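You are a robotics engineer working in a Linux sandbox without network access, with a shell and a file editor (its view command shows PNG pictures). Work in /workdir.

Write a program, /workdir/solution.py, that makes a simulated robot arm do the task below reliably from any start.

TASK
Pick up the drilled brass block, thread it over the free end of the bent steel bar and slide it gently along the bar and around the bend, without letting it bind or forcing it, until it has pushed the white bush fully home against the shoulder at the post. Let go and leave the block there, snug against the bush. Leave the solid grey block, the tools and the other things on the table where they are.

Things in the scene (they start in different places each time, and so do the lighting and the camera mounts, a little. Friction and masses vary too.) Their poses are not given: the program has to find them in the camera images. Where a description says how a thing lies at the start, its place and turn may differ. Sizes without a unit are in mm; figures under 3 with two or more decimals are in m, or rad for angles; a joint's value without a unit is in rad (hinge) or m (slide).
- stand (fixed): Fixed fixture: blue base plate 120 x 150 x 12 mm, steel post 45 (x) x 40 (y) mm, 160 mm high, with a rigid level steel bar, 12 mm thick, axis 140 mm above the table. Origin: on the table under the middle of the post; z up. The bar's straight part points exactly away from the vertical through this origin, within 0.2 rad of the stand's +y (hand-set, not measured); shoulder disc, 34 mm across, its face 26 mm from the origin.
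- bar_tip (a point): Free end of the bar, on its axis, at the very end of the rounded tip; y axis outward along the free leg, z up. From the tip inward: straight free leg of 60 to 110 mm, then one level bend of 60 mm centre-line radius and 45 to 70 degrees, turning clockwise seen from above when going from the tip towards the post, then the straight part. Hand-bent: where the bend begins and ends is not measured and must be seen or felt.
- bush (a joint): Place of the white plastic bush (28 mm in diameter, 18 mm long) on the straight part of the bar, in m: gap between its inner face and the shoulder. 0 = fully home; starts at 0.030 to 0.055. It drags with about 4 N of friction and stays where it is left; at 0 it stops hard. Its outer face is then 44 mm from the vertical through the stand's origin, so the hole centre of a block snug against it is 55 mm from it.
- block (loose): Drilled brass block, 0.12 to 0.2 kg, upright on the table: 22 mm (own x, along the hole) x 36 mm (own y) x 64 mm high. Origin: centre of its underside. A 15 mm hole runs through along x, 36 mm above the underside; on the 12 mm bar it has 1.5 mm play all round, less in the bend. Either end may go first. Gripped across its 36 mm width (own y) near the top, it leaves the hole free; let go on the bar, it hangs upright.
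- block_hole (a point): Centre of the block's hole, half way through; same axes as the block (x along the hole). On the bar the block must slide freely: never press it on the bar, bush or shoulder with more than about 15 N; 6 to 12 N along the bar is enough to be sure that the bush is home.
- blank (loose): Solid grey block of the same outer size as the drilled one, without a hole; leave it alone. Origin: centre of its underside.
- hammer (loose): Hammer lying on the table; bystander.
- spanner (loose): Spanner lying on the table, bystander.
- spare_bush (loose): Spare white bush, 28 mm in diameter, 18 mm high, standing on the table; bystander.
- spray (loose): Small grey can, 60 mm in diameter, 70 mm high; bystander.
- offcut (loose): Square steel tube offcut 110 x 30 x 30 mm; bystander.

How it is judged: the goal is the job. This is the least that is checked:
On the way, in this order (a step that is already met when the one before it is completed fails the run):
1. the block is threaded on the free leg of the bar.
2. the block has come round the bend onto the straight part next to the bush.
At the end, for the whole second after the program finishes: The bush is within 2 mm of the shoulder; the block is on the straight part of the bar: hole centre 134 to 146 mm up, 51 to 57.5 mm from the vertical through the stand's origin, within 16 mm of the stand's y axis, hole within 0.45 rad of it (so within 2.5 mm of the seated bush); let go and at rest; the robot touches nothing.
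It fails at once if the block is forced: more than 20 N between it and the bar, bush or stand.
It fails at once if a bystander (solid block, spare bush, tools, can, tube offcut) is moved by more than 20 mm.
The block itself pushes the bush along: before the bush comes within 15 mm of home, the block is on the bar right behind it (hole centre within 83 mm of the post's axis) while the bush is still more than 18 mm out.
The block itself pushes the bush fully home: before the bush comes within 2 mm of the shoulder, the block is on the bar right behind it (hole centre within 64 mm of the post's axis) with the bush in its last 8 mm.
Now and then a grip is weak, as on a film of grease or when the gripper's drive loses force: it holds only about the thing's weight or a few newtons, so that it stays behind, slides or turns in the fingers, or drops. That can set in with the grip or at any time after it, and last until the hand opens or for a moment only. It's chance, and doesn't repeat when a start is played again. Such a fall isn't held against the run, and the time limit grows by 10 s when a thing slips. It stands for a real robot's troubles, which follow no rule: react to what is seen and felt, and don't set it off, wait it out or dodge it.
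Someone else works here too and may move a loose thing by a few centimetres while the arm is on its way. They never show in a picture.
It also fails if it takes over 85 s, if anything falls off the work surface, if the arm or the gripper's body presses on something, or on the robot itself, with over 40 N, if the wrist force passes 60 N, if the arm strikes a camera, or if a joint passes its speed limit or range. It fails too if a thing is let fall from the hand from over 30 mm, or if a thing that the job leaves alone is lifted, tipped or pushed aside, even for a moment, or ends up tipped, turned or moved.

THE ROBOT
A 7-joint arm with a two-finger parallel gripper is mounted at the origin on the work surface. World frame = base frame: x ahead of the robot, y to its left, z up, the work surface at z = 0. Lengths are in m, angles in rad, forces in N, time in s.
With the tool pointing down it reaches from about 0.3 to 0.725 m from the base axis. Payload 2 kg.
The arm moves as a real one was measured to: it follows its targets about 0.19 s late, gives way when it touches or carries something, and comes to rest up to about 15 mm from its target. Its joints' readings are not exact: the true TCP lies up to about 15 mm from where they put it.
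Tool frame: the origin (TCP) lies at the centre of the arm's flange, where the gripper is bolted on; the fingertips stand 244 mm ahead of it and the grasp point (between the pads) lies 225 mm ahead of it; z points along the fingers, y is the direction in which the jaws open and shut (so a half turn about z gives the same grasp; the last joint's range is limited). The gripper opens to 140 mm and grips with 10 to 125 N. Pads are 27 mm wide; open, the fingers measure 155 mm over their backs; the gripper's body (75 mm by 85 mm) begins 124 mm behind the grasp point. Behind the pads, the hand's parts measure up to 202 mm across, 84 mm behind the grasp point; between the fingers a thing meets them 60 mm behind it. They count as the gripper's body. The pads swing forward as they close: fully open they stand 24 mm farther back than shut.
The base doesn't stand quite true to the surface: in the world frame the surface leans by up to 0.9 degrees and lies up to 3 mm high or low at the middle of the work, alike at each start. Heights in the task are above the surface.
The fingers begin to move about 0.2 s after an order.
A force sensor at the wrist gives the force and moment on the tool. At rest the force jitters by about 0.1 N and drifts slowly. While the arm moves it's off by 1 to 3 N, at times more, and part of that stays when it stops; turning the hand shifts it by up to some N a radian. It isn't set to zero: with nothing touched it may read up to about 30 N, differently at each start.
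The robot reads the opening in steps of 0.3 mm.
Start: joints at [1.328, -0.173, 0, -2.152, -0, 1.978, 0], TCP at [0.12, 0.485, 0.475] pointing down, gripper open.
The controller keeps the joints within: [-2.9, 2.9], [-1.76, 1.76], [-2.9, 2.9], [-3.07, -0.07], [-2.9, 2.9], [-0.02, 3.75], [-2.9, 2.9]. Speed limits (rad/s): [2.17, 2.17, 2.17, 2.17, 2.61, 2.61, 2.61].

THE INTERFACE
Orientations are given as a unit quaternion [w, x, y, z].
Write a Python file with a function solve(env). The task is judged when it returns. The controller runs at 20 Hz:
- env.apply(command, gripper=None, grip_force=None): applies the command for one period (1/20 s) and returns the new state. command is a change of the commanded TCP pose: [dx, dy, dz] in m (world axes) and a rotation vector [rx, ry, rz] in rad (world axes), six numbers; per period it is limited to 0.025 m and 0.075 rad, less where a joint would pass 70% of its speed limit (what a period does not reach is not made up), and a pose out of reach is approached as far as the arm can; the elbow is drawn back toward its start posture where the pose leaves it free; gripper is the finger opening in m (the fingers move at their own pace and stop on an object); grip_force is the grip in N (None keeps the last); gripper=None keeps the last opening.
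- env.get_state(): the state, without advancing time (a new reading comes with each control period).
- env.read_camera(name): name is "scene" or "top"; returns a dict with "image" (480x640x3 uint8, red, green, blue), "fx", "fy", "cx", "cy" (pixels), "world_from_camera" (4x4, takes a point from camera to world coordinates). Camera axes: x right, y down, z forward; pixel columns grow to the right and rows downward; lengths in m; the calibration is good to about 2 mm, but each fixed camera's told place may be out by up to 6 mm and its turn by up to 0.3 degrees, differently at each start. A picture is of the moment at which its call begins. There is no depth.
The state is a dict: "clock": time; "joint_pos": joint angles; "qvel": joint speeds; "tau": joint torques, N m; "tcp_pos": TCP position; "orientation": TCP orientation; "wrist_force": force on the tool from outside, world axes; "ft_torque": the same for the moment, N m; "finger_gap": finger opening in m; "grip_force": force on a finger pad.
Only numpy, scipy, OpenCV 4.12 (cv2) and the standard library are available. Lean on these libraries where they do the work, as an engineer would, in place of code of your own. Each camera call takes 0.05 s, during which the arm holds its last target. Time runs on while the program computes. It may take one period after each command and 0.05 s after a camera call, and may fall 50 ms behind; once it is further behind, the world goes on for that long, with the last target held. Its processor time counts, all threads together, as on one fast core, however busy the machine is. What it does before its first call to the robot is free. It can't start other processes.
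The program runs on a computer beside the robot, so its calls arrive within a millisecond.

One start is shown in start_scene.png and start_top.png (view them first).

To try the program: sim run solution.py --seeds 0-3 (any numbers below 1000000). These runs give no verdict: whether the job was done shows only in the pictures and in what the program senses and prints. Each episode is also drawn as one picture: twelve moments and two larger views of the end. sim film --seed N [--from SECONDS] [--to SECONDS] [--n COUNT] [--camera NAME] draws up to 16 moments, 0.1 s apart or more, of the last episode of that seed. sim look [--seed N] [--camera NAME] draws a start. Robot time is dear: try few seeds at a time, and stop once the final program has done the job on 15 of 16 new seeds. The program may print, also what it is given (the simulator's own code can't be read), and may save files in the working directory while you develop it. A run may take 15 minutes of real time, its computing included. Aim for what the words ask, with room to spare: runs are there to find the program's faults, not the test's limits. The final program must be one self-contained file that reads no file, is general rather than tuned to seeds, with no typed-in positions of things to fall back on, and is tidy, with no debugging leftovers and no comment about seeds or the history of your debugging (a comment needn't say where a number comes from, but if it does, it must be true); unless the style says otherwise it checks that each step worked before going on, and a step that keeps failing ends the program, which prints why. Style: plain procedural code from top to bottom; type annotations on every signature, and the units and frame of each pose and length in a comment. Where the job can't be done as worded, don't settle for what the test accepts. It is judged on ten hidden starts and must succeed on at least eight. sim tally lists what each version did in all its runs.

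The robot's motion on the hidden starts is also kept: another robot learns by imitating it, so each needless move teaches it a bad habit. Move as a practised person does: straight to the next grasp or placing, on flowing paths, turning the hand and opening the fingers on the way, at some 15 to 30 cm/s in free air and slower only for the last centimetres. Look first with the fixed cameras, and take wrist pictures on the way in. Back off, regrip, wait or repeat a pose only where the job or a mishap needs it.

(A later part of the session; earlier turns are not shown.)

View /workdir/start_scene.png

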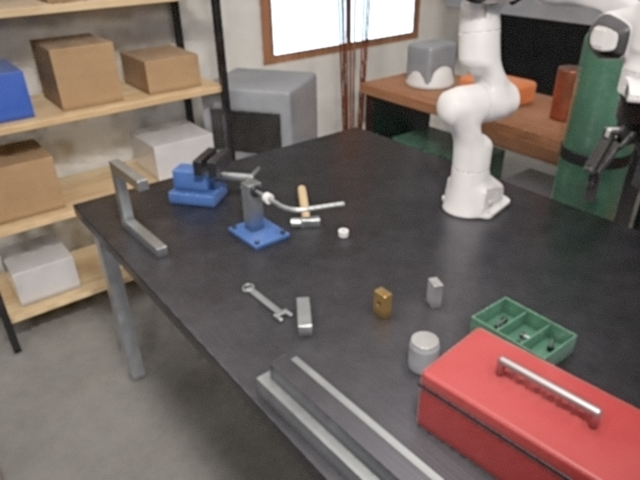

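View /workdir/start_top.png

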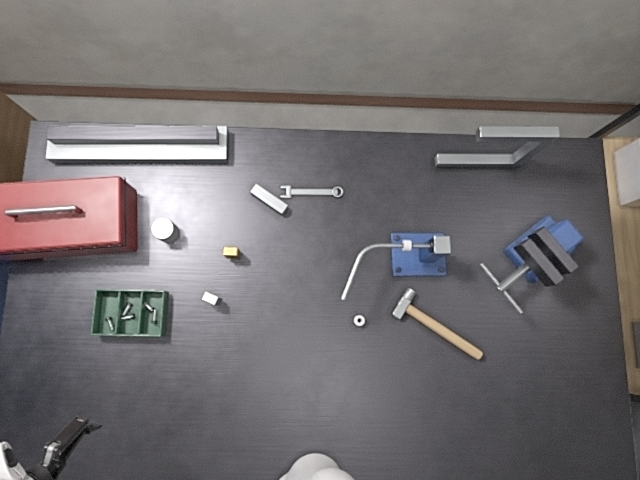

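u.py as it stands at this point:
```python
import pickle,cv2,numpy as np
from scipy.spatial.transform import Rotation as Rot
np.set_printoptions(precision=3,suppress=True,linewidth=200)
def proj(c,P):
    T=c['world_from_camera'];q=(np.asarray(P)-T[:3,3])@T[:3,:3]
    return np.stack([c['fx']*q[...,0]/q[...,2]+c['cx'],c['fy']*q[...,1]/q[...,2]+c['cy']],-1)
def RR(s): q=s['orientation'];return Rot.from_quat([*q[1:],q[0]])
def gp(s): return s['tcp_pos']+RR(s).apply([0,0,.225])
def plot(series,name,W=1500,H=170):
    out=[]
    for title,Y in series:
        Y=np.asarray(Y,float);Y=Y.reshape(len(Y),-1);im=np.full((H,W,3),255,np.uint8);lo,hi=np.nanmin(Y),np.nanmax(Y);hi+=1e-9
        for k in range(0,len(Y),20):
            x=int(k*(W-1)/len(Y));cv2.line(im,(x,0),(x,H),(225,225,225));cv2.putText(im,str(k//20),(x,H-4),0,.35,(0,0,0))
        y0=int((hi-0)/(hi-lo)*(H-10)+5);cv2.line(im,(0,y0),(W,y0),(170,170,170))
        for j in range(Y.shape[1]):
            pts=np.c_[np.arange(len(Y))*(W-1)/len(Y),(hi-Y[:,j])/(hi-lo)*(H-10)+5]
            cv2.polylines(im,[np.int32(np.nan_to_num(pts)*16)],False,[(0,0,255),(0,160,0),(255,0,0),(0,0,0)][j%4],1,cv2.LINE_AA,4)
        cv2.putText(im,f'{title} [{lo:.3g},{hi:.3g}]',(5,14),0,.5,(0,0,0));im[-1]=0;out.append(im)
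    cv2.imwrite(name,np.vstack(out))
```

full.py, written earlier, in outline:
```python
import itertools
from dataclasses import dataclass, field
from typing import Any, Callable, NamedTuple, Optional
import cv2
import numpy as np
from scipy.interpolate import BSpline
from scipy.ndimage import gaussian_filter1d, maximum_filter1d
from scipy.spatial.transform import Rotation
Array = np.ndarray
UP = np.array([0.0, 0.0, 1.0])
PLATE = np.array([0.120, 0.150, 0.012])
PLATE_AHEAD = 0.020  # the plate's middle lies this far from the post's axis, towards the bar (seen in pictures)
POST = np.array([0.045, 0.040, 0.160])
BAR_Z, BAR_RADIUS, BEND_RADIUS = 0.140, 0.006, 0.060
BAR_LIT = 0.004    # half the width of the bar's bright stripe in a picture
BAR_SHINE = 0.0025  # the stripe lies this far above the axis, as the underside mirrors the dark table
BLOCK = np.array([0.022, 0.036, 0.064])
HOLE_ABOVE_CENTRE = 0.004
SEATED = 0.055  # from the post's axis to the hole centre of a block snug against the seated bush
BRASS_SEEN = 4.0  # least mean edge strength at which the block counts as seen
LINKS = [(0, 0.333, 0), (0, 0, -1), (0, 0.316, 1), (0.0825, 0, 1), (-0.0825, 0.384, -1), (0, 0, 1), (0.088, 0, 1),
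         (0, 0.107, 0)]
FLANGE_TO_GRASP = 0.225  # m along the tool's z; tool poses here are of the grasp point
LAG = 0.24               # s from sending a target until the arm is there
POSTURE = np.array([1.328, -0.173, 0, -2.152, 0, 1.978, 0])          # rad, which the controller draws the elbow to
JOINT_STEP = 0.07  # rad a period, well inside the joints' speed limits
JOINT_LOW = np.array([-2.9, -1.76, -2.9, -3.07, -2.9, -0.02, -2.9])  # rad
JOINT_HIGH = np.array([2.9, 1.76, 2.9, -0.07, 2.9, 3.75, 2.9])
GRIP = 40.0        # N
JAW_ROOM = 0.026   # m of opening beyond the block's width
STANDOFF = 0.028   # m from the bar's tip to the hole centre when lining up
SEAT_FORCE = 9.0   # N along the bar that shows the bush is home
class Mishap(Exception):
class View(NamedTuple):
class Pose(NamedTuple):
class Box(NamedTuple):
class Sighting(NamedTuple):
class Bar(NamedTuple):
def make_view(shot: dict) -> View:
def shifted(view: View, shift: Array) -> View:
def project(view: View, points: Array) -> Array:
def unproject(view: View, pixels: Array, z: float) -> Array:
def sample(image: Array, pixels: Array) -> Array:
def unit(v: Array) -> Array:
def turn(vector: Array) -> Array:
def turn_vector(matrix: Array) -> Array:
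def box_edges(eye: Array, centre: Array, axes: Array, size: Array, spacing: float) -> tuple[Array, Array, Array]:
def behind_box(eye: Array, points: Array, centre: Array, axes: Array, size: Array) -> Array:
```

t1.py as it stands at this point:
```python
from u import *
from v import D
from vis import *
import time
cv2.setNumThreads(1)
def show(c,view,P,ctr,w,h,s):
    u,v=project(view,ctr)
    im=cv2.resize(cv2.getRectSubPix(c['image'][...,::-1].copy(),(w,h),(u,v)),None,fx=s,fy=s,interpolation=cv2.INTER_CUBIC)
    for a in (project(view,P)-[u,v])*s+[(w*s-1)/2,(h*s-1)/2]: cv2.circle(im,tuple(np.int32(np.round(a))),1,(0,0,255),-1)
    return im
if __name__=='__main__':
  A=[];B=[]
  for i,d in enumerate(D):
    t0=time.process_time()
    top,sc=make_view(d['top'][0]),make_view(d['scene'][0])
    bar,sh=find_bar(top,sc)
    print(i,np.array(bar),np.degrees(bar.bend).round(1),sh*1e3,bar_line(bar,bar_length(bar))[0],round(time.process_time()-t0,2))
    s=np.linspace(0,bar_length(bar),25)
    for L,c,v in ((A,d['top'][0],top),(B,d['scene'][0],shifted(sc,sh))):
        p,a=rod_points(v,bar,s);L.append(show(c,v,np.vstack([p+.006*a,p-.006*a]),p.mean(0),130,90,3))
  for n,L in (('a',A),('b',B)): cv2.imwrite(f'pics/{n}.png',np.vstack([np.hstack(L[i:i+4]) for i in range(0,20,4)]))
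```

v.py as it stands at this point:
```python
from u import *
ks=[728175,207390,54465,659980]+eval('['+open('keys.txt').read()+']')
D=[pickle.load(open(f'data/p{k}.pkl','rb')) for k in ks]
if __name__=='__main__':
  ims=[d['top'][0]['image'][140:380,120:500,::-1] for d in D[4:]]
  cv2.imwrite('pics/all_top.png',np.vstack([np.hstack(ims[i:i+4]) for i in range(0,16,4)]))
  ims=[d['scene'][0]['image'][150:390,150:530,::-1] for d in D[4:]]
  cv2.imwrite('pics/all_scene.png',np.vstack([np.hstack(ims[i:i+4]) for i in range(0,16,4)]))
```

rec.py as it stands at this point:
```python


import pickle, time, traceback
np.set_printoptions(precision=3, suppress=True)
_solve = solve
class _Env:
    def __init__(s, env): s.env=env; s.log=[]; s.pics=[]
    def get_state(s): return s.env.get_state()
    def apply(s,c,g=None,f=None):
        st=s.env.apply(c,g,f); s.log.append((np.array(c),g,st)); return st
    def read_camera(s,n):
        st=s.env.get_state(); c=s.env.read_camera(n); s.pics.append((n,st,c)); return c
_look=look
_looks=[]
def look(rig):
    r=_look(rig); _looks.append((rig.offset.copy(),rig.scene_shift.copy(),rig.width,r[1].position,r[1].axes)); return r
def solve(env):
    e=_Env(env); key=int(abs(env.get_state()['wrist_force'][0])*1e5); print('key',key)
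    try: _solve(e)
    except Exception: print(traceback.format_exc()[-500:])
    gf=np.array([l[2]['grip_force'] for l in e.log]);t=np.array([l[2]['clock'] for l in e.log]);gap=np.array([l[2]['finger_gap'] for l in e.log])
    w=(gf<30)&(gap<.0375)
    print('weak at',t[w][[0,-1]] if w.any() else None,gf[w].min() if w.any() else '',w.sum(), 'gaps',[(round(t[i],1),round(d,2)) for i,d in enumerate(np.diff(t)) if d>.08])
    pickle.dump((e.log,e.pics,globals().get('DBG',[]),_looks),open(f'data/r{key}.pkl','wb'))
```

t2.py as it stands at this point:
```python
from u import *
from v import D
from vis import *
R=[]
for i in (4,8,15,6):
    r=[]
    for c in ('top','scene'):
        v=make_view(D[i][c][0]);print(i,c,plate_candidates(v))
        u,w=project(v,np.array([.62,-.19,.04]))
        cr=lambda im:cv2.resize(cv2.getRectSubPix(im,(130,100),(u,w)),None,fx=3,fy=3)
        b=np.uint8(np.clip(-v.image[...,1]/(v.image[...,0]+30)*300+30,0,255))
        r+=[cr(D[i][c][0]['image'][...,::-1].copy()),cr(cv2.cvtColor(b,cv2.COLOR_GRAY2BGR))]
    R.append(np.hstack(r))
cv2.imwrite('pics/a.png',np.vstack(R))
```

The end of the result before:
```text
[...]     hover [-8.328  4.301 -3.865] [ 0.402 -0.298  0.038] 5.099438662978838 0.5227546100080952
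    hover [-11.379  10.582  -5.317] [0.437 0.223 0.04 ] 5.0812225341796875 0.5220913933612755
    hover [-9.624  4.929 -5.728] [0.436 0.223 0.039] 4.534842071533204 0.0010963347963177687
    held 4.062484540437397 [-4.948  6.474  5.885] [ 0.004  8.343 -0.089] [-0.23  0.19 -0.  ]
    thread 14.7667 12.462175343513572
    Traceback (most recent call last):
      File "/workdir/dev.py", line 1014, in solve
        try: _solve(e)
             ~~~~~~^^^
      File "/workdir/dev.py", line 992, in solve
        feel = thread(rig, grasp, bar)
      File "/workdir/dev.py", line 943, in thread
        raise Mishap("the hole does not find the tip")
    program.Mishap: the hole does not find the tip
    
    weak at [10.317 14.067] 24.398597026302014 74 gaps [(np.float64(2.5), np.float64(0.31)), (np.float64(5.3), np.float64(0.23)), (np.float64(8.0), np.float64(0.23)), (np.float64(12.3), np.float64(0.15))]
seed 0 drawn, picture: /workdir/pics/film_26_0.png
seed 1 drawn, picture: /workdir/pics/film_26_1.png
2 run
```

```bash
cd /workdir; cat > view.py <<'E'
from u import *
import sys
from full import *
from t1 import show
for k in sys.argv[1:]:
    log,pics,dbg,looks=pickle.load(open(f'data/r{k}.pkl','rb'))
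    if dbg:
        d=np.array(dbg)
        plot([(f's t0={d[0,0]}',d[:,1:3]),('s-reached',(d[:,1]-d[:,2])*1e3),('push,lat,z',d[:,3:6]),('moment,yaw',d[:,6:8]),('offset',(d[:,8:11]-d[0,8:11])*1e3),('gf',d[:,11])],f'pics/d{k}.png',H=150)
E
python3 view.py 728175 207390
```

View /workdir/pics/d728175.png

View /workdir/pics/film_26_0.png

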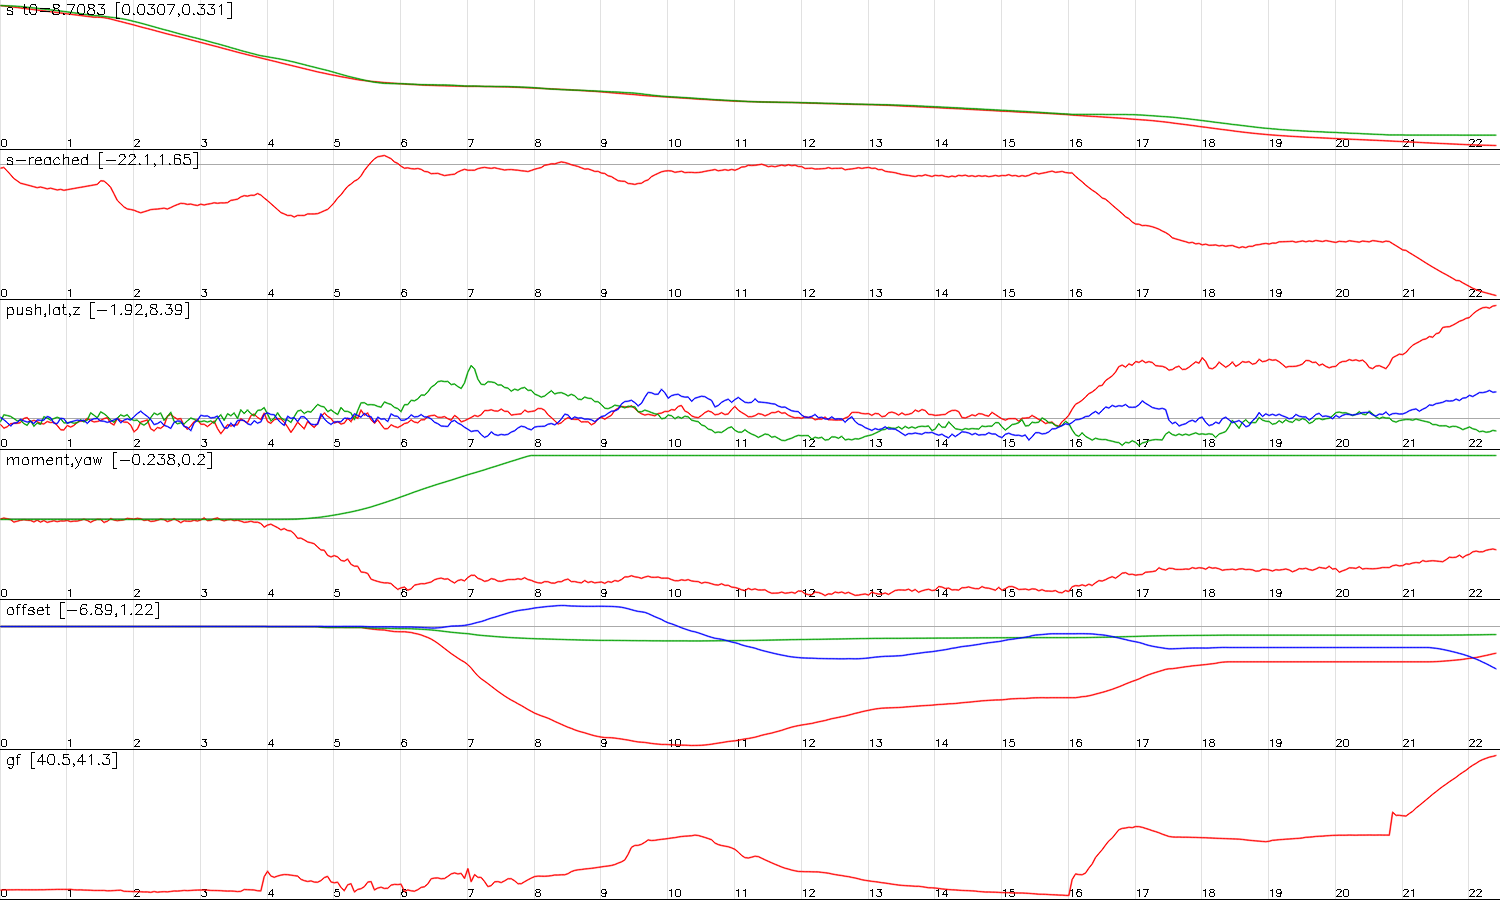

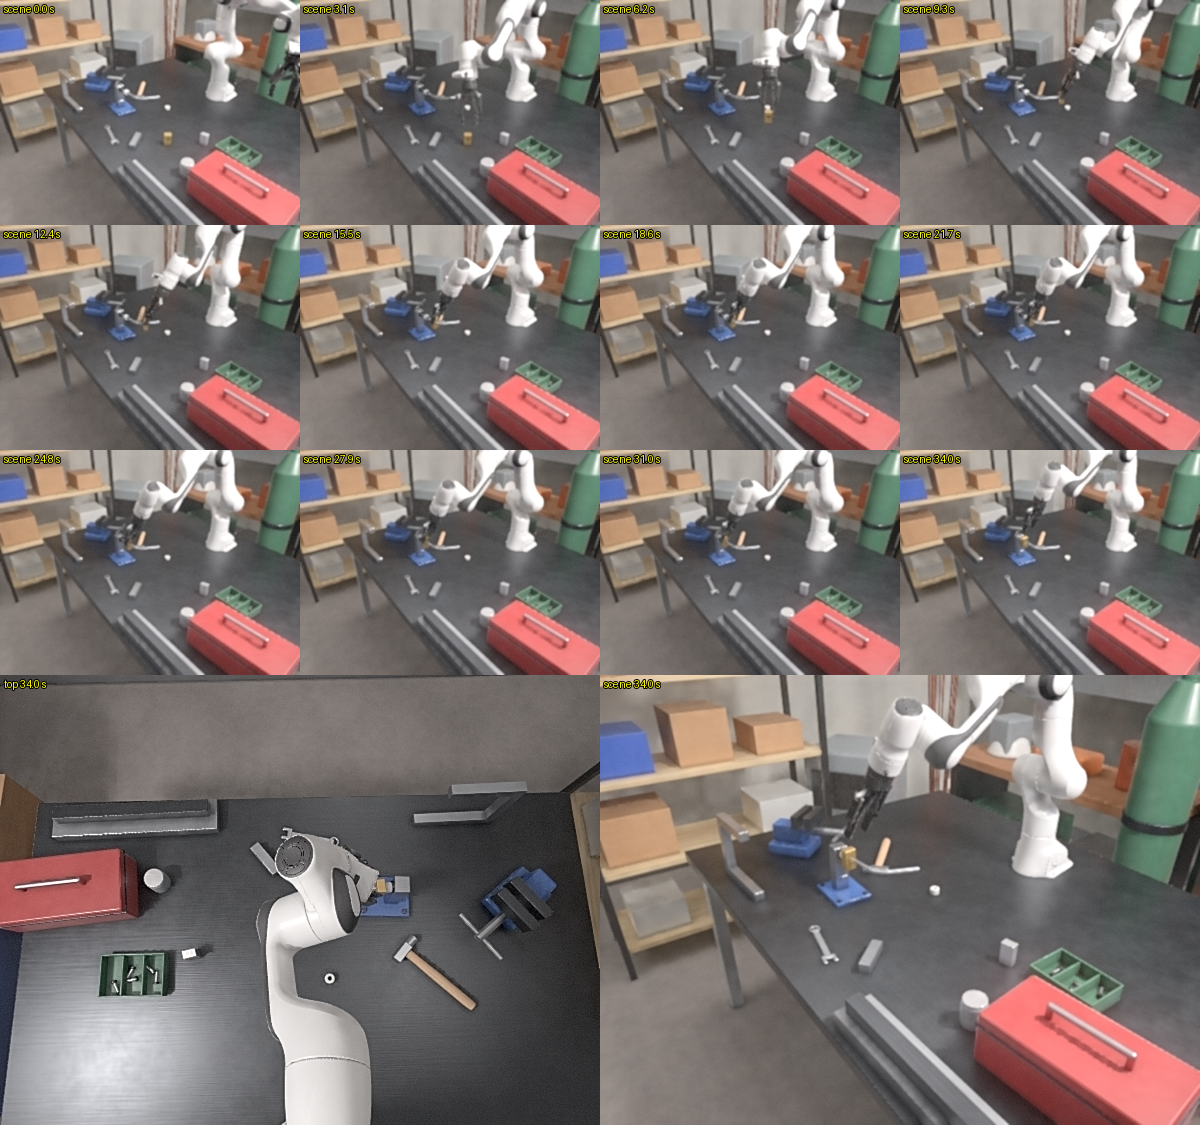

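```bash
cd /workdir; cat > t9.py <<'E'
from u import *
S=[]
for f in ('e728175','e207390','r728175'):
    log=pickle.load(open(f'data/{f}.pkl','rb'))[0]
    g=lambda n:np.array([l[2][n] for l in log])
    M=Rot.concatenate([RR(l[2]) for l in log]).as_matrix();T=g('ft_torque');F=g('wrist_force');q=g('joint_pos')
    Tz=np.einsum('ni,ni->n',M[:,:,2],T);lad=(g('finger_gap')<.04)*1.;one=np.ones(len(T))
    ok=np.abs(np.r_[0,np.diff(Tz)])<.04
    rv=Rot.from_matrix(M@M[0].T).as_rotvec()
    out=[Tz-Tz[0]]
    for name,A in (('z',np.c_[M[:,:,2],one]),('q7',np.c_[q[:,6],one]),('z+q7',np.c_[M[:,:,2],q[:,6],one]),('z,lad',np.c_[M[:,:,2],lad,one]),('zxy',np.c_[M[:,:2,2],one])):
        c=np.linalg.lstsq(A[ok],Tz[ok],rcond=None)[0];print(f,name,c,np.std((A@c-Tz)[ok]).round(4))
        if name in('z','z+q7'):out.append(Tz-A@c)
    print('T0',T[0],'F0',F[0])
    S+=[(f,np.array(out).T),('z',M[:,:,2])]
plot(S,'pics/p.png')
E
python3 t9.py
```

View /workdir/pics/p.png

```text
e728175 z [ 0.092  0.193 -1.645 -1.519] 0.011
e728175 q7 [-0.047 -0.023] 0.0515
e728175 z+q7 [ 0.096 -0.018 -1.649 -0.054 -1.511] 0.0092
e728175 z,lad [ 0.093  0.192 -1.639 -0.001 -1.514] 0.011
e728175 zxy [-0.258  0.153  0.051] 0.0403
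T0 [ 0.376 -0.457 -0.16 ] F0 [  7.289  14.086 -23.466]
e207390 z [ 0.421  0.137 -0.821 -0.678] 0.007
e207390 q7 [-0.071  0.246] 0.0373
e207390 z+q7 [ 0.42   0.134 -0.811 -0.001 -0.667] 0.007
e207390 z,lad [ 0.418  0.142 -0.832  0.004 -0.689] 0.0069
e207390 zxy [0.236 0.171 0.117] 0.0168
T0 [-0.164  0.039 -0.144] F0 [  2.126 -13.271  -6.024]
r728175 z [-0.046  0.165 -1.3   -1.177] 0.0286
r728175 q7 [-0.065 -0.017] 0.0481
r728175 z+q7 [ 0.016 -0.307 -1.545 -0.128 -1.408] 0.0271
r728175 z,lad [-0.062  0.177 -1.325  0.014 -1.206] 0.0283
r728175 zxy [-0.17   0.255  0.021] 0.043
T0 [ 0.371 -0.464 -0.163] F0 [  7.054  13.885 -23.462]
```

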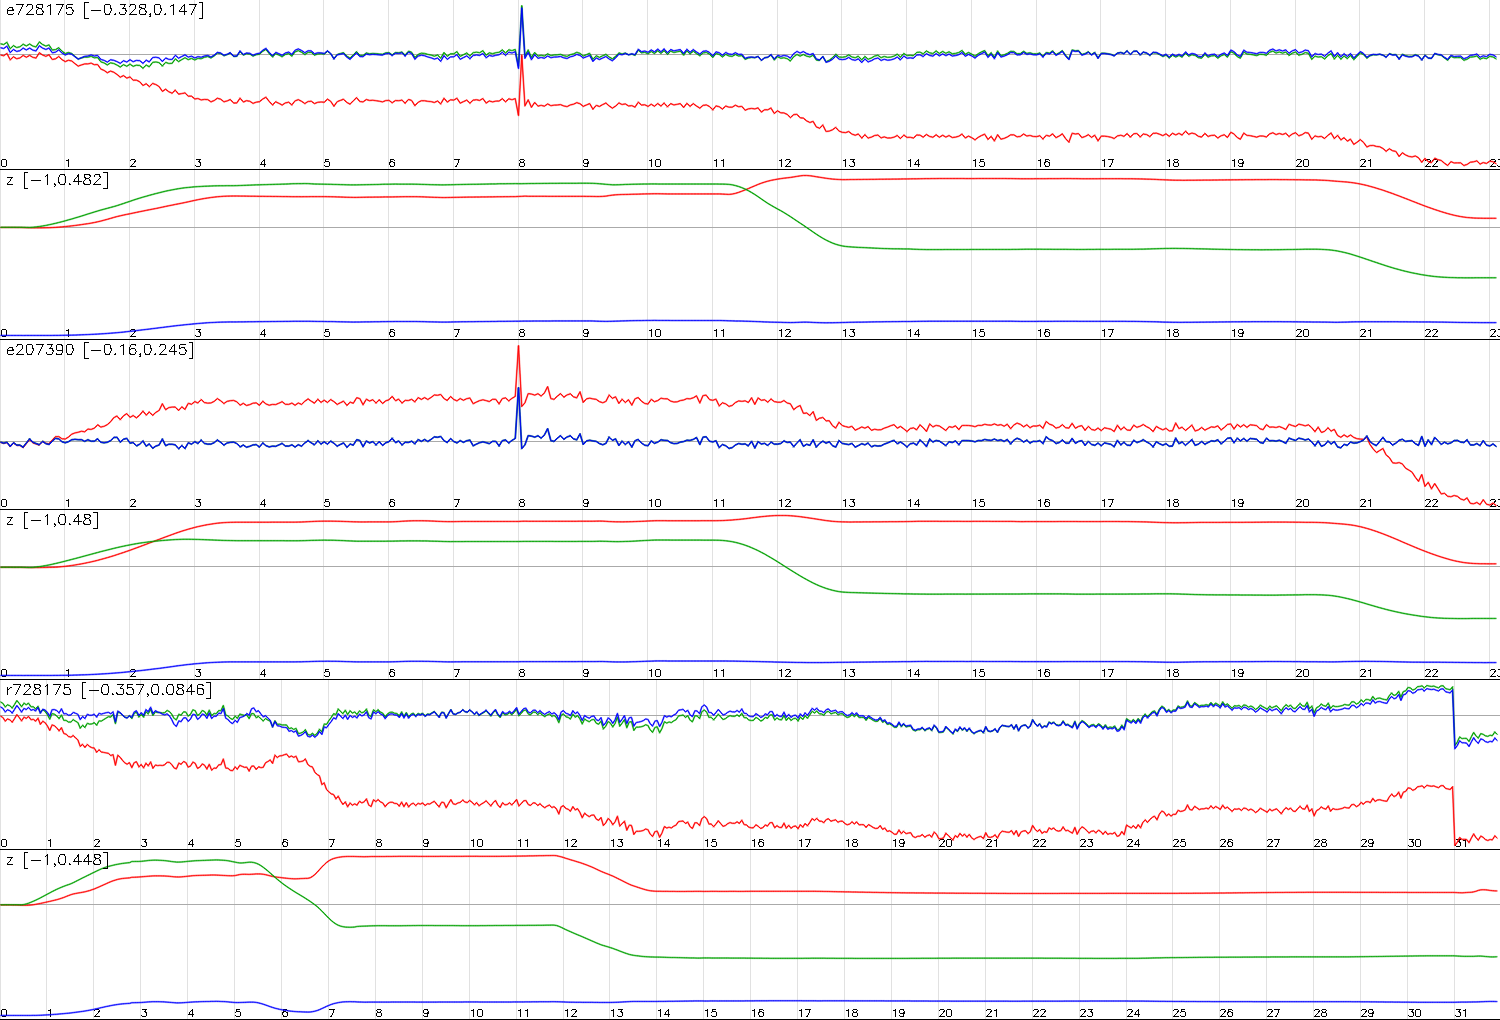

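```bash
cd /workdir; cat > t9.py <<'E'
from u import *
S=[]
for f in ('e728175','e207390','r728175','r207390'):
    log=pickle.load(open(f'data/{f}.pkl','rb'))[0]
    if f=='r728175':log=log[:240]
    if f=='r207390':log=log[:230]
    g=lambda n:np.array([l[2][n] for l in log])
    M=Rot.concatenate([RR(l[2]) for l in log]).as_matrix();T=g('ft_torque');F=g('wrist_force');q=g('joint_pos')
    lad=(g('finger_gap')<.04)*1.;n=len(T);I=np.broadcast_to(np.eye(3),M.shape)
    zg=np.cross(M[:,:,2],[0,0,1.])[:,:,None]
    rv=Rot.from_matrix(M@M[0].T).as_rotvec()
    B=np.einsum('ij,nk->nijk',np.eye(3),rv).reshape(n,3,9)
    FF=np.cross(M[:,:,2],F-F[0])[:,:,None]
    for name,A in (('c,Rb,g,lad',[I,M,zg,zg*lad[:,None,None]]),('+F',[I,M,zg,zg*lad[:,None,None],FF]),('rv',[I,B,zg,zg*lad[:,None,None]]),('rv+Rb',[I,B,M,zg,zg*lad[:,None,None]])):
        A=np.concatenate(A,2);c=np.linalg.lstsq(A.reshape(n*3,-1),T.ravel(),rcond=None)[0];r=np.einsum('nji,nj->ni',M,T-A@c);print(f,name,c,r.std(0))
    for name,A in (('F c,Rb',[I,M,lad[:,None,None]*I[:,:,2:]]),('F rv',[I,B,lad[:,None,None]*I[:,:,2:]])):
        A=np.concatenate(A,2);c=np.linalg.lstsq(A.reshape(n*3,-1),F.ravel(),rcond=None)[0];print(f,name,c,(F-A@c).std(0))
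E
python3 t9.py
```

```text
e728175 c,Rb,g,lad [ 0.365 -0.222 -0.117 -0.122  0.087 -0.227 -3.279 -0.383] [0.08  0.034 0.161]
e728175 +F [ 0.135 -0.156 -0.264 -0.105  0.34  -0.288 -3.209 -0.451 -0.096] [0.087 0.065 0.122]
e728175 rv [ 0.411 -0.445 -0.183 -0.295  0.216  0.019 -0.115 -0.282 -0.123 -0.247 -1.002  0.059 -3.071 -0.388] [0.027 0.037 0.045]
e728175 rv+Rb [ 0.347  0.709  0.933  1.384  2.503 -0.593 -1.565  0.436  0.332  0.476 -0.704 -0.136 -1.056  0.337  1.093 -4.331 -0.302] [0.031 0.028 0.022]
e728175 F c,Rb [  6.525  11.05  -23.796   3.347  -0.091  -0.217  -1.201] [0.54  0.541 0.596]
e728175 F rv [  6.552  14.503 -23.628   3.839   1.98   -1.315   0.453   4.203   1.395   4.045   3.581  -1.287  -0.949] [0.682 0.554 0.595]
e207390 c,Rb,g,lad [ 0.151  0.015 -0.115 -0.053 -0.284  0.042 -2.01  -0.444] [0.042 0.059 0.047]
e207390 +F [ 0.177  0.029 -0.133 -0.066 -0.299  0.017 -2.05  -0.453 -0.014] [0.042 0.062 0.042]
e207390 rv [-0.099  0.043 -0.13   0.262 -0.719  0.123  0.024  0.636 -0.163 -0.364 -0.227  0.03  -2.637 -0.464] [0.029 0.059 0.011]
e207390 rv+Rb [-0.354 -0.409 -1.285  0.3   -2.346  0.385  1.364  1.281 -0.462 -0.617 -0.593  0.158  0.498  0.114 -1.15  -2.701 -0.398] [0.023 0.056 0.014]
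e207390 F c,Rb [  0.854 -11.455  -8.348  -0.979   1.575  -2.173  -1.379] [0.534 0.483 0.714]
e207390 F rv [  1.911 -12.953  -6.106   0.216   9.362  -0.986  -3.611   2.412  -1.784   0.282   4.787  -0.62   -0.908] [0.634 0.478 0.68 ]
r728175 c,Rb,g,lad [ 0.341 -0.249 -0.143 -0.098  0.099 -0.213 -3.308 -0.441] [0.09  0.074 0.167]
r728175 +F [ 0.272 -0.234 -0.214 -0.085  0.184 -0.258 -3.295 -0.459 -0.032] [0.094 0.088 0.153]
r728175 rv [ 0.426 -0.394 -0.162  2.056  1.165  0.311 -0.923  0.534  0.022 -0.281 -0.637 -0.069 -5.095 -0.211] [0.047 0.065 0.011]
r728175 rv+Rb [-0.046  0.194 -0.216  3.638  2.737 -0.445 -0.621  2.339 -0.058  0.083 -0.879 -0.071 -0.447  0.587 -0.058 -6.211 -0.196] [0.045 0.064 0.011]
r728175 F c,Rb [  6.492  11.007 -24.008   3.376  -0.122  -0.344  -1.003] [0.801 0.739 0.749]
r728175 F rv [  6.64   14.569 -23.777   4.09    5.628  -2.549   0.262   4.796   1.32    4.159   2.251  -0.823  -0.787] [0.773 0.714 0.723]
r207390 c,Rb,g,lad [ 0.058  0.084  0.024 -0.081 -0.127  0.208 -2.107 -0.537] [0.068 0.057 0.024]
r207390 +F [ 0.03   0.056  0.031 -0.064 -0.122  0.224 -2.055 -0.506  0.019] [0.062 0.054 0.03 ]
r207390 rv [-0.104  0.115 -0.143  1.669  0.732  0.009 -0.822  0.323  0.052 -0.269 -0.301  0.069 -3.466 -0.51 ] [0.062 0.057 0.011]
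r207390 rv+Rb [-0.209  0.057  0.75   0.959  0.814  0.054 -1.907 -0.203 -0.102 -0.437  0.09   0.02   0.084  0.115  0.89  -3.632 -0.521] [0.06  0.056 0.011]
r207390 F c,Rb [  0.346 -11.656  -8.448  -0.475   1.444  -2.15   -1.465] [1.056 0.912 1.158]
r207390 F rv [  1.642 -12.418  -6.141  -1.291   0.156   1.556  -5.304  -4.431   0.516  -0.83    2.955  -0.54   -1.422] [1.063 0.91  1.145]
```

```bash
cd /workdir; python3 - <<'E'
s=open('t9.py').read()
i=s.index("    for name,A in (('c,Rb,g");j=s.index("    for name,A in (('F c,Rb'")
s=s[:i]+'''    X=lambda v:np.stack([np.cross(M[:,:,k],v) for k in range(3)],2)
    F0=F[:5].mean(0)
    for name,A in (('rxF',[I,M,X([0,0,1.]),zg*lad[:,None,None],X(F)]),('rxF0',[I,M,X([0,0,1.]),zg*lad[:,None,None],X(F0)]),('com',[I,M,X([0,0,1.]),zg*lad[:,None,None]]),('zx',[I,M,zg,zg*lad[:,None,None],X([1.,0,0])[:,:,2:],X([0,1.,0])[:,:,2:]])):
        A=np.concatenate(A,2);c=np.linalg.lstsq(A.reshape(n*3,-1),T.ravel(),rcond=None)[0];r=np.einsum('nji,nj->ni',M,T-A@c);print(f,name,c,r.std(0))
'''
open('t9.py','w').write(s)
E
python3 t9.py
```

```text
e728175 rxF [ 0.271 -0.148 -0.109 -0.015  0.305 -0.109 -0.094 -0.017 -2.721 -0.301  0.013 -0.008  0.019] [0.026 0.028 0.011]
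e728175 rxF0 [-0.073  0.023 -0.107  0.019  0.272 -0.071 -0.316  0.031 -2.365 -0.334 -0.002 -0.008  0.036] [0.026 0.031 0.009]
e728175 com [ 0.386 -0.207 -0.11   0.495  0.406  0.091 -0.328  0.717 -3.361 -0.339] [0.082 0.031 0.135]
e728175 zx [-0.18   0.164 -0.26  -0.156 -0.032 -0.205 -3.054 -0.339  0.429  0.643] [0.031 0.032 0.035]
e207390 rxF [ 0.175  0.021 -0.046  0.132 -0.034 -0.023 -0.032  0.148 -2.153 -0.405  0.016  0.004  0.012] [0.023 0.053 0.015]
e207390 rxF0 [-0.021 -0.011 -0.077 -0.047  0.013 -0.076 -0.081 -0.033 -2.297 -0.441  0.019  0.003 -0.004] [0.024 0.059 0.011]
e207390 com [ 0.151  0.014 -0.116 -0.049 -0.575  0.044  0.285  0.005 -1.928 -0.441] [0.042 0.059 0.047]
e207390 zx [ 0.296  0.166 -0.139 -0.011 -0.267 -0.027 -2.044 -0.449  0.175 -0.17 ] [0.029 0.059 0.016]
r728175 rxF [ 0.058 -0.009 -0.101  0.005  0.933 -0.05  -0.956  0.086 -2.503 -0.246  0.005 -0.006  0.038] [0.051 0.055 0.01 ]
r728175 rxF0 [ 0.323 -0.168  0.067  0.059  0.851 -0.084 -0.794 -0.211 -3.301 -0.286  0.    -0.02   0.007] [0.052 0.066 0.012]
r728175 com [ 0.409 -0.209 -0.131  0.566 -0.165  0.088  0.205  0.796 -3.209 -0.274] [0.088 0.067 0.127]
r728175 zx [-0.42   0.055 -0.264 -0.217 -0.07  -0.117 -3.02  -0.29   0.302  0.927] [0.056 0.067 0.008]
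r207390 rxF [ 0.272  0.09   0.064  0.18  -0.24   0.152  0.205  0.211 -1.955 -0.473  0.008  0.002  0.023] [0.06  0.051 0.011]
r207390 rxF0 [-0.281  0.037  0.043 -0.275 -0.517  0.043  0.527 -0.217 -2.196 -0.531  0.018  0.003 -0.021] [0.066 0.055 0.01 ]
r207390 com [ 0.058  0.085  0.025 -0.122 -0.454  0.191  0.317 -0.044 -2.01  -0.536] [0.068 0.056 0.024]
r207390 zx [ 0.132  0.16   0.021 -0.063 -0.127  0.178 -2.11  -0.537  0.086 -0.085] [0.068 0.056 0.015]
```

```bash
cd /workdir; cat > t10.py <<'E'
from u import *
from full import *
log,pics,dbg,looks=pickle.load(open(f'data/r728175.pkl','rb'))
bar=Bar(0.64128,-0.24838,1.63982,0.15501,1.09915,0.092)
d=np.array(dbg);t=np.array([l[2]['clock'] for l in log])
R0=read_pose(pics[0][1]).axes;Rs=[]
for c,g,s in log: R0=turn(c[3:])@R0;Rs.append(R0)
for r in list(d[::14]):
    i=np.abs(t-r[0]).argmin();s=log[i][2];A=read_pose(s).axes;H=hole_on_bar(bar,r[2]).axes
    print(round(r[0],1),round(r[2]*1e3),'yaw',np.degrees(jaw_heading(A)-np.arctan2(H[1,0],H[0,0])).round(1),'lean',np.degrees(np.arccos(-A[2,2])).round(1),'cmd-meas',np.degrees(turn_vector(Rs[i-4]@A.T)@H).round(1),'Tz',(A[:,2]@s['ft_torque']).round(3),r[3:6].round(1))
for i in range(-45,0,4): s=log[i][2];A=read_pose(s).axes;print(s['clock'].__round__(2),s['finger_gap'],(A[:,2]@s['ft_torque']).round(3),read_pose(s).position*1e3,s['wrist_force'])
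E
python3 t10.py
```

```text
8.7 330 yaw -0.0 lean 28.5 cmd-meas [ 0.7 -1.  -0.2] Tz -0.074 [-0.4 -0.2  0.2]
9.4 322 yaw 0.1 lean 28.6 cmd-meas [ 0.8 -0.9 -0.2] Tz -0.089 [-0.2  0.1  0.2]
10.1 309 yaw 0.1 lean 28.6 cmd-meas [ 0.8 -0.9 -0.3] Tz -0.076 [-0.2  0.3  0. ]
10.8 293 yaw 0.1 lean 28.6 cmd-meas [ 0.8 -0.8 -0.3] Tz -0.076 [-0.2 -0.3  0.6]
11.5 266 yaw 0.1 lean 28.6 cmd-meas [ 0.7 -0.8 -0.3] Tz -0.083 [-0.7 -0.1 -0.6]
12.2 238 yaw 0.2 lean 28.8 cmd-meas [ 0.2 -0.5 -0.4] Tz -0.085 [-0.4  0.5 -0.5]
12.9 216 yaw -2.5 lean 28.4 cmd-meas [-0.3 -0.3 -0.5] Tz -0.101 [ 0.   0.1 -0.3]
13.6 191 yaw 0.1 lean 28.1 cmd-meas [-0.3 -1.  -1.2] Tz -0.141 [ 0.2  0.6 -0.2]
14.3 166 yaw 4.7 lean 29.2 cmd-meas [-0.2  0.1 -2.1] Tz -0.156 [-0.3  1.1 -0.2]
15.0 161 yaw 4.2 lean 29.4 cmd-meas [-0.4  0.3 -1.1] Tz -0.145 [-0.   1.8  0.4]
15.7 158 yaw 7.1 lean 29.7 cmd-meas [-0.3  0.6  0.2] Tz -0.121 [ 0.   3.5 -0.7]
16.4 156 yaw 9.0 lean 29.7 cmd-meas [-0.2  0.6  0.3] Tz -0.134 [ 0.4  2.2 -0.8]
17.1 150 yaw 10.4 lean 29.9 cmd-meas [-0.1  0.8  0.4] Tz -0.142 [-0.3  2.   0. ]
17.8 146 yaw 10.4 lean 29.9 cmd-meas [-0.1  0.8  0.3] Tz -0.138 [0.2 0.8 0.5]
18.5 138 yaw 10.3 lean 29.8 cmd-meas [0.  0.8 0.5] Tz -0.127 [0.3 0.4 1.9]
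19.2 131 yaw 10.2 lean 29.8 cmd-meas [0.3 0.8 0.6] Tz -0.146 [ 0.3 -0.4  1.7]
19.9 125 yaw 10.1 lean 29.7 cmd-meas [0.6 0.8 0.7] Tz -0.153 [ 0.2 -0.9  1.2]
20.6 122 yaw 10.0 lean 29.6 cmd-meas [0.7 0.7 0.7] Tz -0.172 [ 0.1 -1.3  0.6]
21.3 120 yaw 10.0 lean 29.5 cmd-meas [0.8 0.6 0.8] Tz -0.165 [-0.  -1.2  0. ]
22.0 118 yaw 10.0 lean 29.5 cmd-meas [0.9 0.6 0.8] Tz -0.175 [ 0.5 -0.6 -0.7]
22.7 114 yaw 10.0 lean 29.5 cmd-meas [0.9 0.6 0.8] Tz -0.158 [ 0.3 -0.7 -1.1]
23.4 108 yaw 10.0 lean 29.5 cmd-meas [0.9 0.6 0.8] Tz -0.144 [ 0.4 -0.5 -1.1]
24.1 103 yaw 10.0 lean 29.6 cmd-meas [0.9 0.7 0.7] Tz -0.16 [ 0.1 -0.4 -1.5]
24.8 97 yaw 10.0 lean 29.6 cmd-meas [0.9 0.7 0.8] Tz -0.143 [ 1.1 -1.1 -0. ]
25.5 97 yaw 10.0 lean 29.3 cmd-meas [0.9 0.4 0.8] Tz -0.101 [ 4.  -1.9  1. ]
26.2 92 yaw 10.0 lean 29.1 cmd-meas [0.8 0.1 0.7] Tz -0.087 [ 3.6 -0.9 -0.1]
26.9 80 yaw 10.1 lean 29.0 cmd-meas [0.7 0.  0.6] Tz -0.09 [ 3.9 -1.3 -0.2]
27.6 68 yaw 10.3 lean 28.9 cmd-meas [ 0.5 -0.   0.5] Tz -0.093 [ 4.3 -0.   0.2]
28.3 61 yaw 10.4 lean 28.9 cmd-meas [ 0.4 -0.1  0.4] Tz -0.1 [ 4.3 -0.3 -0. ]
29.0 56 yaw 10.4 lean 28.9 cmd-meas [ 0.4 -0.1  0.4] Tz -0.095 [4.4 0.4 0.4]
29.7 53 yaw 10.4 lean 28.8 cmd-meas [ 0.4 -0.2  0.4] Tz -0.085 [ 4.8 -0.   0.4]
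30.4 53 yaw 10.3 lean 28.6 cmd-meas [ 0.4 -0.5  0.4] Tz -0.054 [ 6.8 -0.6  1.4]
31.1 53 yaw 10.3 lean 28.3 cmd-meas [ 0.4 -0.7  0.5] Tz -0.036 [ 8.4 -0.8  2. ]
30.41 0.034443999999999995 -0.06 [ 639.174 -197.86   159.387] [  6.083  15.546 -21.736]
30.61 0.034443999999999995 -0.048 [ 639.175 -197.94   159.407] [  5.917  16.045 -21.496]
30.81 0.034443999999999995 -0.043 [ 639.176 -198.012  159.424] [  5.464  16.702 -21.05 ]
31.01 0.034443999999999995 -0.031 [ 639.17  -198.075  159.446] [  5.706  16.944 -21.211]
31.21 0.034443999999999995 -0.032 [ 639.171 -198.094  159.455] [  5.514  16.839 -21.281]
31.41 0.034443999999999995 -0.031 [ 639.178 -198.083  159.459] [  5.611  16.95  -21.011]
31.61 0.034443999999999995 -0.041 [ 639.192 -198.027  159.45 ] [  5.799  16.534 -21.188]
31.81 0.061936 -0.174 [ 638.674 -205.878  160.981] [  7.757   8.198 -21.458]
32.01 0.061936 -0.188 [ 639.124 -217.099  163.409] [  6.856   7.988 -21.843]
32.21 0.061936 -0.181 [ 645.174 -211.097  172.811] [  8.061   7.398 -23.134]
32.41 0.061936 -0.182 [ 643.614 -191.181  200.907] [  7.627   8.787 -22.432]
32.61 0.061936 -0.175 [ 635.098 -167.247  234.6  ] [  6.958   8.141 -20.257]
```

```bash
cd /workdir; python3 - <<'E'
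s=open('rec.py').read()
s=s.replace("def solve(env):",'''_calls=[]
def _wrap(name):
    f=globals()[name]
    def g(*a,**k):
        r=f(*a,**k); _calls.append((name,len(_looks)-1,_plain(a[2:] if name=='locate_fingers' else a[1:]),_plain(r))); return r
    globals()[name]=g
def _plain(x):
    if isinstance(x,(tuple,list)): return [_plain(y) for y in x]
    return x
for _n in ('locate_fingers','fit_block'): _wrap(_n)
def solve(env):''').replace(",_looks),",",_looks,_calls),").replace("[(round(t[i],1),round(d,2))","[(float(round(t[i],1)),float(round(d,2)))")
open('rec.py','w').write(s)
E
cat > t11.py <<'E'
from u import *
log,pics,dbg,looks=pickle.load(open(f'data/r207390.pkl','rb'))
l2,p2,_,_=pickle.load(open(f'data/r728175.pkl','rb'))
r=[]
for n,s,c in pics[2:4]+pics[-2:]+p2[4:8]:
    u,v=proj(c,gp(s));r.append(cv2.resize(cv2.getRectSubPix(c['image'][...,::-1].copy(),(76,76),(u,v)),None,fx=5,fy=5,interpolation=cv2.INTER_CUBIC))
cv2.imwrite('pics/a.png',np.vstack([np.hstack(r[:4]),np.hstack(r[4:])]))
for c,g,s in log[170:215:2]+log[215::8]: print(round(s['clock'],2),g,round(s['finger_gap'],4),round(s['grip_force'],1),gp(s),s['wrist_force'])
E
python3 t11.py
```

View /workdir/pics/a.png

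```text
9.57 0.055936 0.0619 0.0 [0.447 0.218 0.058] [  0.19  -13.487  -6.327]
9.67 0.043935999999999996 0.0619 0.0 [0.448 0.217 0.058] [  0.24  -13.838  -6.806]
9.77 0.031936 0.0562 0.0 [0.448 0.216 0.058] [  0.093 -13.656  -6.411]
9.87 0.0 0.0442 0.0 [0.448 0.216 0.058] [ -0.134 -13.794  -6.707]
9.97 0.0 0.0344 40.9 [0.448 0.217 0.059] [  0.08  -13.584  -7.876]
10.07 None 0.0344 40.9 [0.448 0.217 0.059] [ -0.226 -13.78   -9.021]
10.17 None 0.0344 41.2 [0.448 0.217 0.059] [ -0.415 -13.857  -8.101]
10.27 None 0.0351 31.2 [0.448 0.218 0.06 ] [  0.273 -14.534  -8.818]
10.37 None 0.0351 25.3 [0.449 0.22  0.063] [  0.228 -14.163  -9.073]
10.47 None 0.0351 25.2 [0.447 0.221 0.071] [  0.189 -13.996  -9.899]
10.57 None 0.0351 25.2 [0.445 0.222 0.086] [ -0.403 -13.361 -11.564]
10.67 None 0.0351 25.2 [0.447 0.221 0.109] [ -1.343 -12.983  -9.37 ]
10.77 None 0.0351 25.2 [0.449 0.215 0.137] [ -1.985 -10.938  -8.63 ]
10.87 None 0.0351 25.2 [0.452 0.198 0.159] [ -2.938 -12.904  -6.539]
10.97 None 0.0351 25.2 [0.455 0.175 0.174] [ -0.844 -13.275  -4.49 ]
11.07 None 0.0351 25.2 [0.459 0.152 0.181] [ -3.287 -13.285  -5.74 ]
11.17 None 0.0351 25.2 [0.467 0.129 0.182] [ -1.45  -13.852  -7.23 ]
11.27 None 0.0351 25.2 [0.477 0.11  0.179] [ -0.116 -13.543  -7.027]
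11.37 None 0.0351 25.2 [0.489 0.094 0.172] [  0.306 -12.412  -6.142]
11.47 None 0.0351 25.2 [0.499 0.08  0.163] [  0.655 -13.492  -9.594]
11.57 None 0.0351 25.2 [0.508 0.068 0.156] [ -1.027 -13.452  -9.018]
11.67 None 0.0351 25.2 [0.515 0.058 0.152] [ -2.231 -14.332  -9.124]
11.77 None 0.0351 25.2 [0.524 0.05  0.151] [ -0.64  -12.551  -7.617]
11.82 None 0.0351 25.2 [0.528 0.047 0.152] [ -0.477 -11.729  -7.881]
12.22 None 0.0351 25.2 [0.542 0.036 0.155] [ -1.156 -11.086  -7.914]
12.72 None 0.0351 25.2 [0.552 0.029 0.158] [ -2.408 -12.574  -6.852]
13.12 None 0.0351 25.2 [0.56  0.023 0.148] [ -1.802 -10.869  -8.972]
13.52 None 0.0351 25.0 [0.56  0.022 0.148] [ -2.051 -10.752  -8.441]
13.92 None 0.0351 24.6 [0.561 0.02  0.148] [ -2.448 -10.487  -8.765]
14.32 None 0.0344 45.9 [0.561 0.018 0.148] [-5.223 -9.461 -9.087]
14.72 None 0.0344 46.0 [0.561 0.018 0.148] [-6.575 -9.074 -8.459]
```

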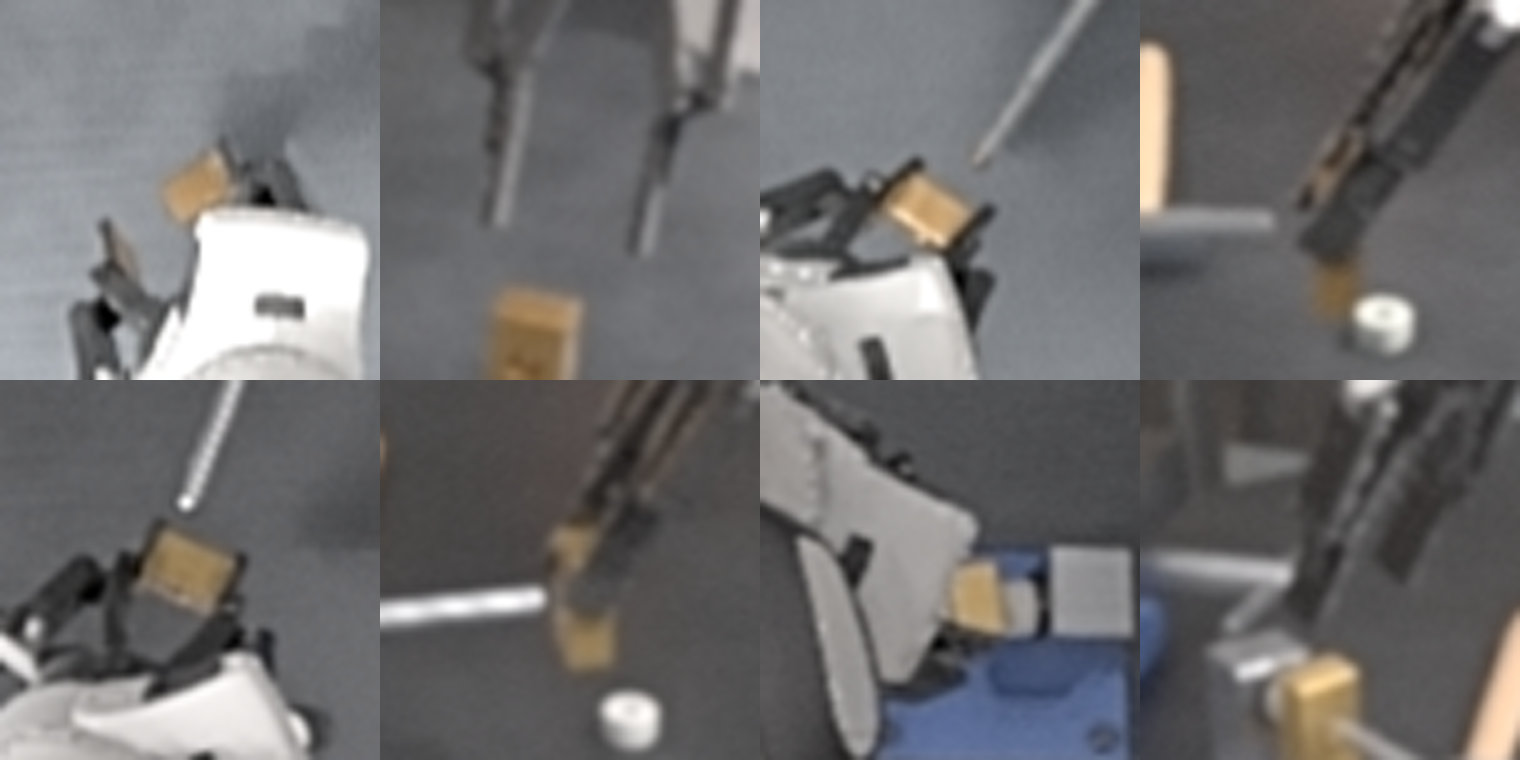

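```bash
cd /workdir; cat > t12.py <<'E'
from u import *
from v import D
from full import *
for i,d in enumerate(D):
    o=[]
    for c in ('top','scene'):
        im=d[c][0]['image'].astype(float);view=make_view(d[c][0]);y=view.image[...,1]/(view.image[...,0]+30)
        _,lab,st,mid=cv2.connectedComponentsWithStats(np.uint8(y>0.1))
        for k in np.nonzero(st[:,4]>30)[0][1:]:
            p=unproject(view,mid[k:k+1],.03)[0]
            if p[0]>.15 and np.hypot(*p[:2])<.85:
                m=lab==k;r,g,b=im[m].mean(0);o.append(f"{c[0]}{'B' if p[1]>.1 else 'h'} {np.percentile(y[m],85):.2f} hue{(r-g)/(g-b):.2f}")
    print(i,' | '.join(sorted(o)))
E
python3 t12.py
```

```text
0 sB 0.27 hue0.64 | sh 0.14 hue1.06 | tB 0.24 hue0.64 | th 0.13 hue1.23
1 sB 0.26 hue0.82 | sh 0.16 hue0.93 | tB 0.23 hue0.79 | th 0.14 hue0.84
2 sB 0.13 hue0.47 | sB 0.28 hue0.80 | sh 0.13 hue1.07 | tB 0.23 hue0.20 | th 0.14 hue0.99
3 sB 0.13 hue0.52 | sB 0.29 hue0.69 | sh 0.17 hue0.83 | tB 0.23 hue0.20 | th 0.14 hue0.90
4 sB 0.24 hue0.74 | sh 0.15 hue1.11 | tB 0.24 hue0.64 | th 0.14 hue0.40
5 sB 0.13 hue0.34 | sB 0.30 hue0.59 | sh 0.15 hue0.65 | tB 0.24 hue0.39 | th 0.13 hue0.83
6 sB 0.24 hue0.83 | sh 0.14 hue0.84 | tB 0.23 hue0.67 | th 0.12 hue0.40
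7 sB 0.27 hue0.62 | sh 0.17 hue1.10 | tB 0.23 hue0.47 | th 0.15 hue1.15
8 sB 0.23 hue0.50 | sh 0.13 hue1.09 | tB 0.24 hue0.63 | th 0.13 hue0.69
9 sB 0.27 hue0.72 | sh 0.15 hue1.31 | tB 0.24 hue0.67 | th 0.14 hue1.24
10 sB 0.26 hue0.67 | sh 0.16 hue1.04 | tB 0.23 hue0.65 | th 0.15 hue1.08
11 sB 0.14 hue0.99 | sB 0.27 hue0.48 | sh 0.14 hue0.70 | tB 0.24 hue0.68 | th 0.12 hue0.09
12 sB 0.13 hue0.50 | sB 0.26 hue0.79 | sh 0.14 hue1.08 | tB 0.22 hue0.57 | th 0.13 hue1.04
13 sB 0.14 hue0.32 | sB 0.29 hue0.65 | sh 0.16 hue0.89 | tB 0.17 hue0.17 | th 0.14 hue0.93
14 sB 0.12 hue0.27 | sB 0.26 hue0.75 | sh 0.15 hue0.98 | tB 0.24 hue0.63 | th 0.14 hue1.01
15 sB 0.27 hue0.76 | sh 0.14 hue0.94 | sh 0.15 hue0.97 | tB 0.22 hue0.73 | th 0.13 hue0.92
16 sB 0.13 hue0.50 | sB 0.30 hue0.59 | sh 0.16 hue0.90 | tB 0.25 hue0.66 | th 0.15 hue0.94
17 sB 0.28 hue0.69 | sh 0.16 hue0.88 | tB 0.22 hue0.71 | th 0.13 hue1.02
18 sB 0.25 hue0.63 | sh 0.14 hue0.92 | sh 0.16 hue0.89 | tB 0.24 hue0.66 | th 0.15 hue0.69
19 sB 0.29 hue0.69 | sh 0.12 hue1.16 | sh 0.15 hue1.14 | tB 0.23 hue0.73 | th 0.13 hue1.20
```

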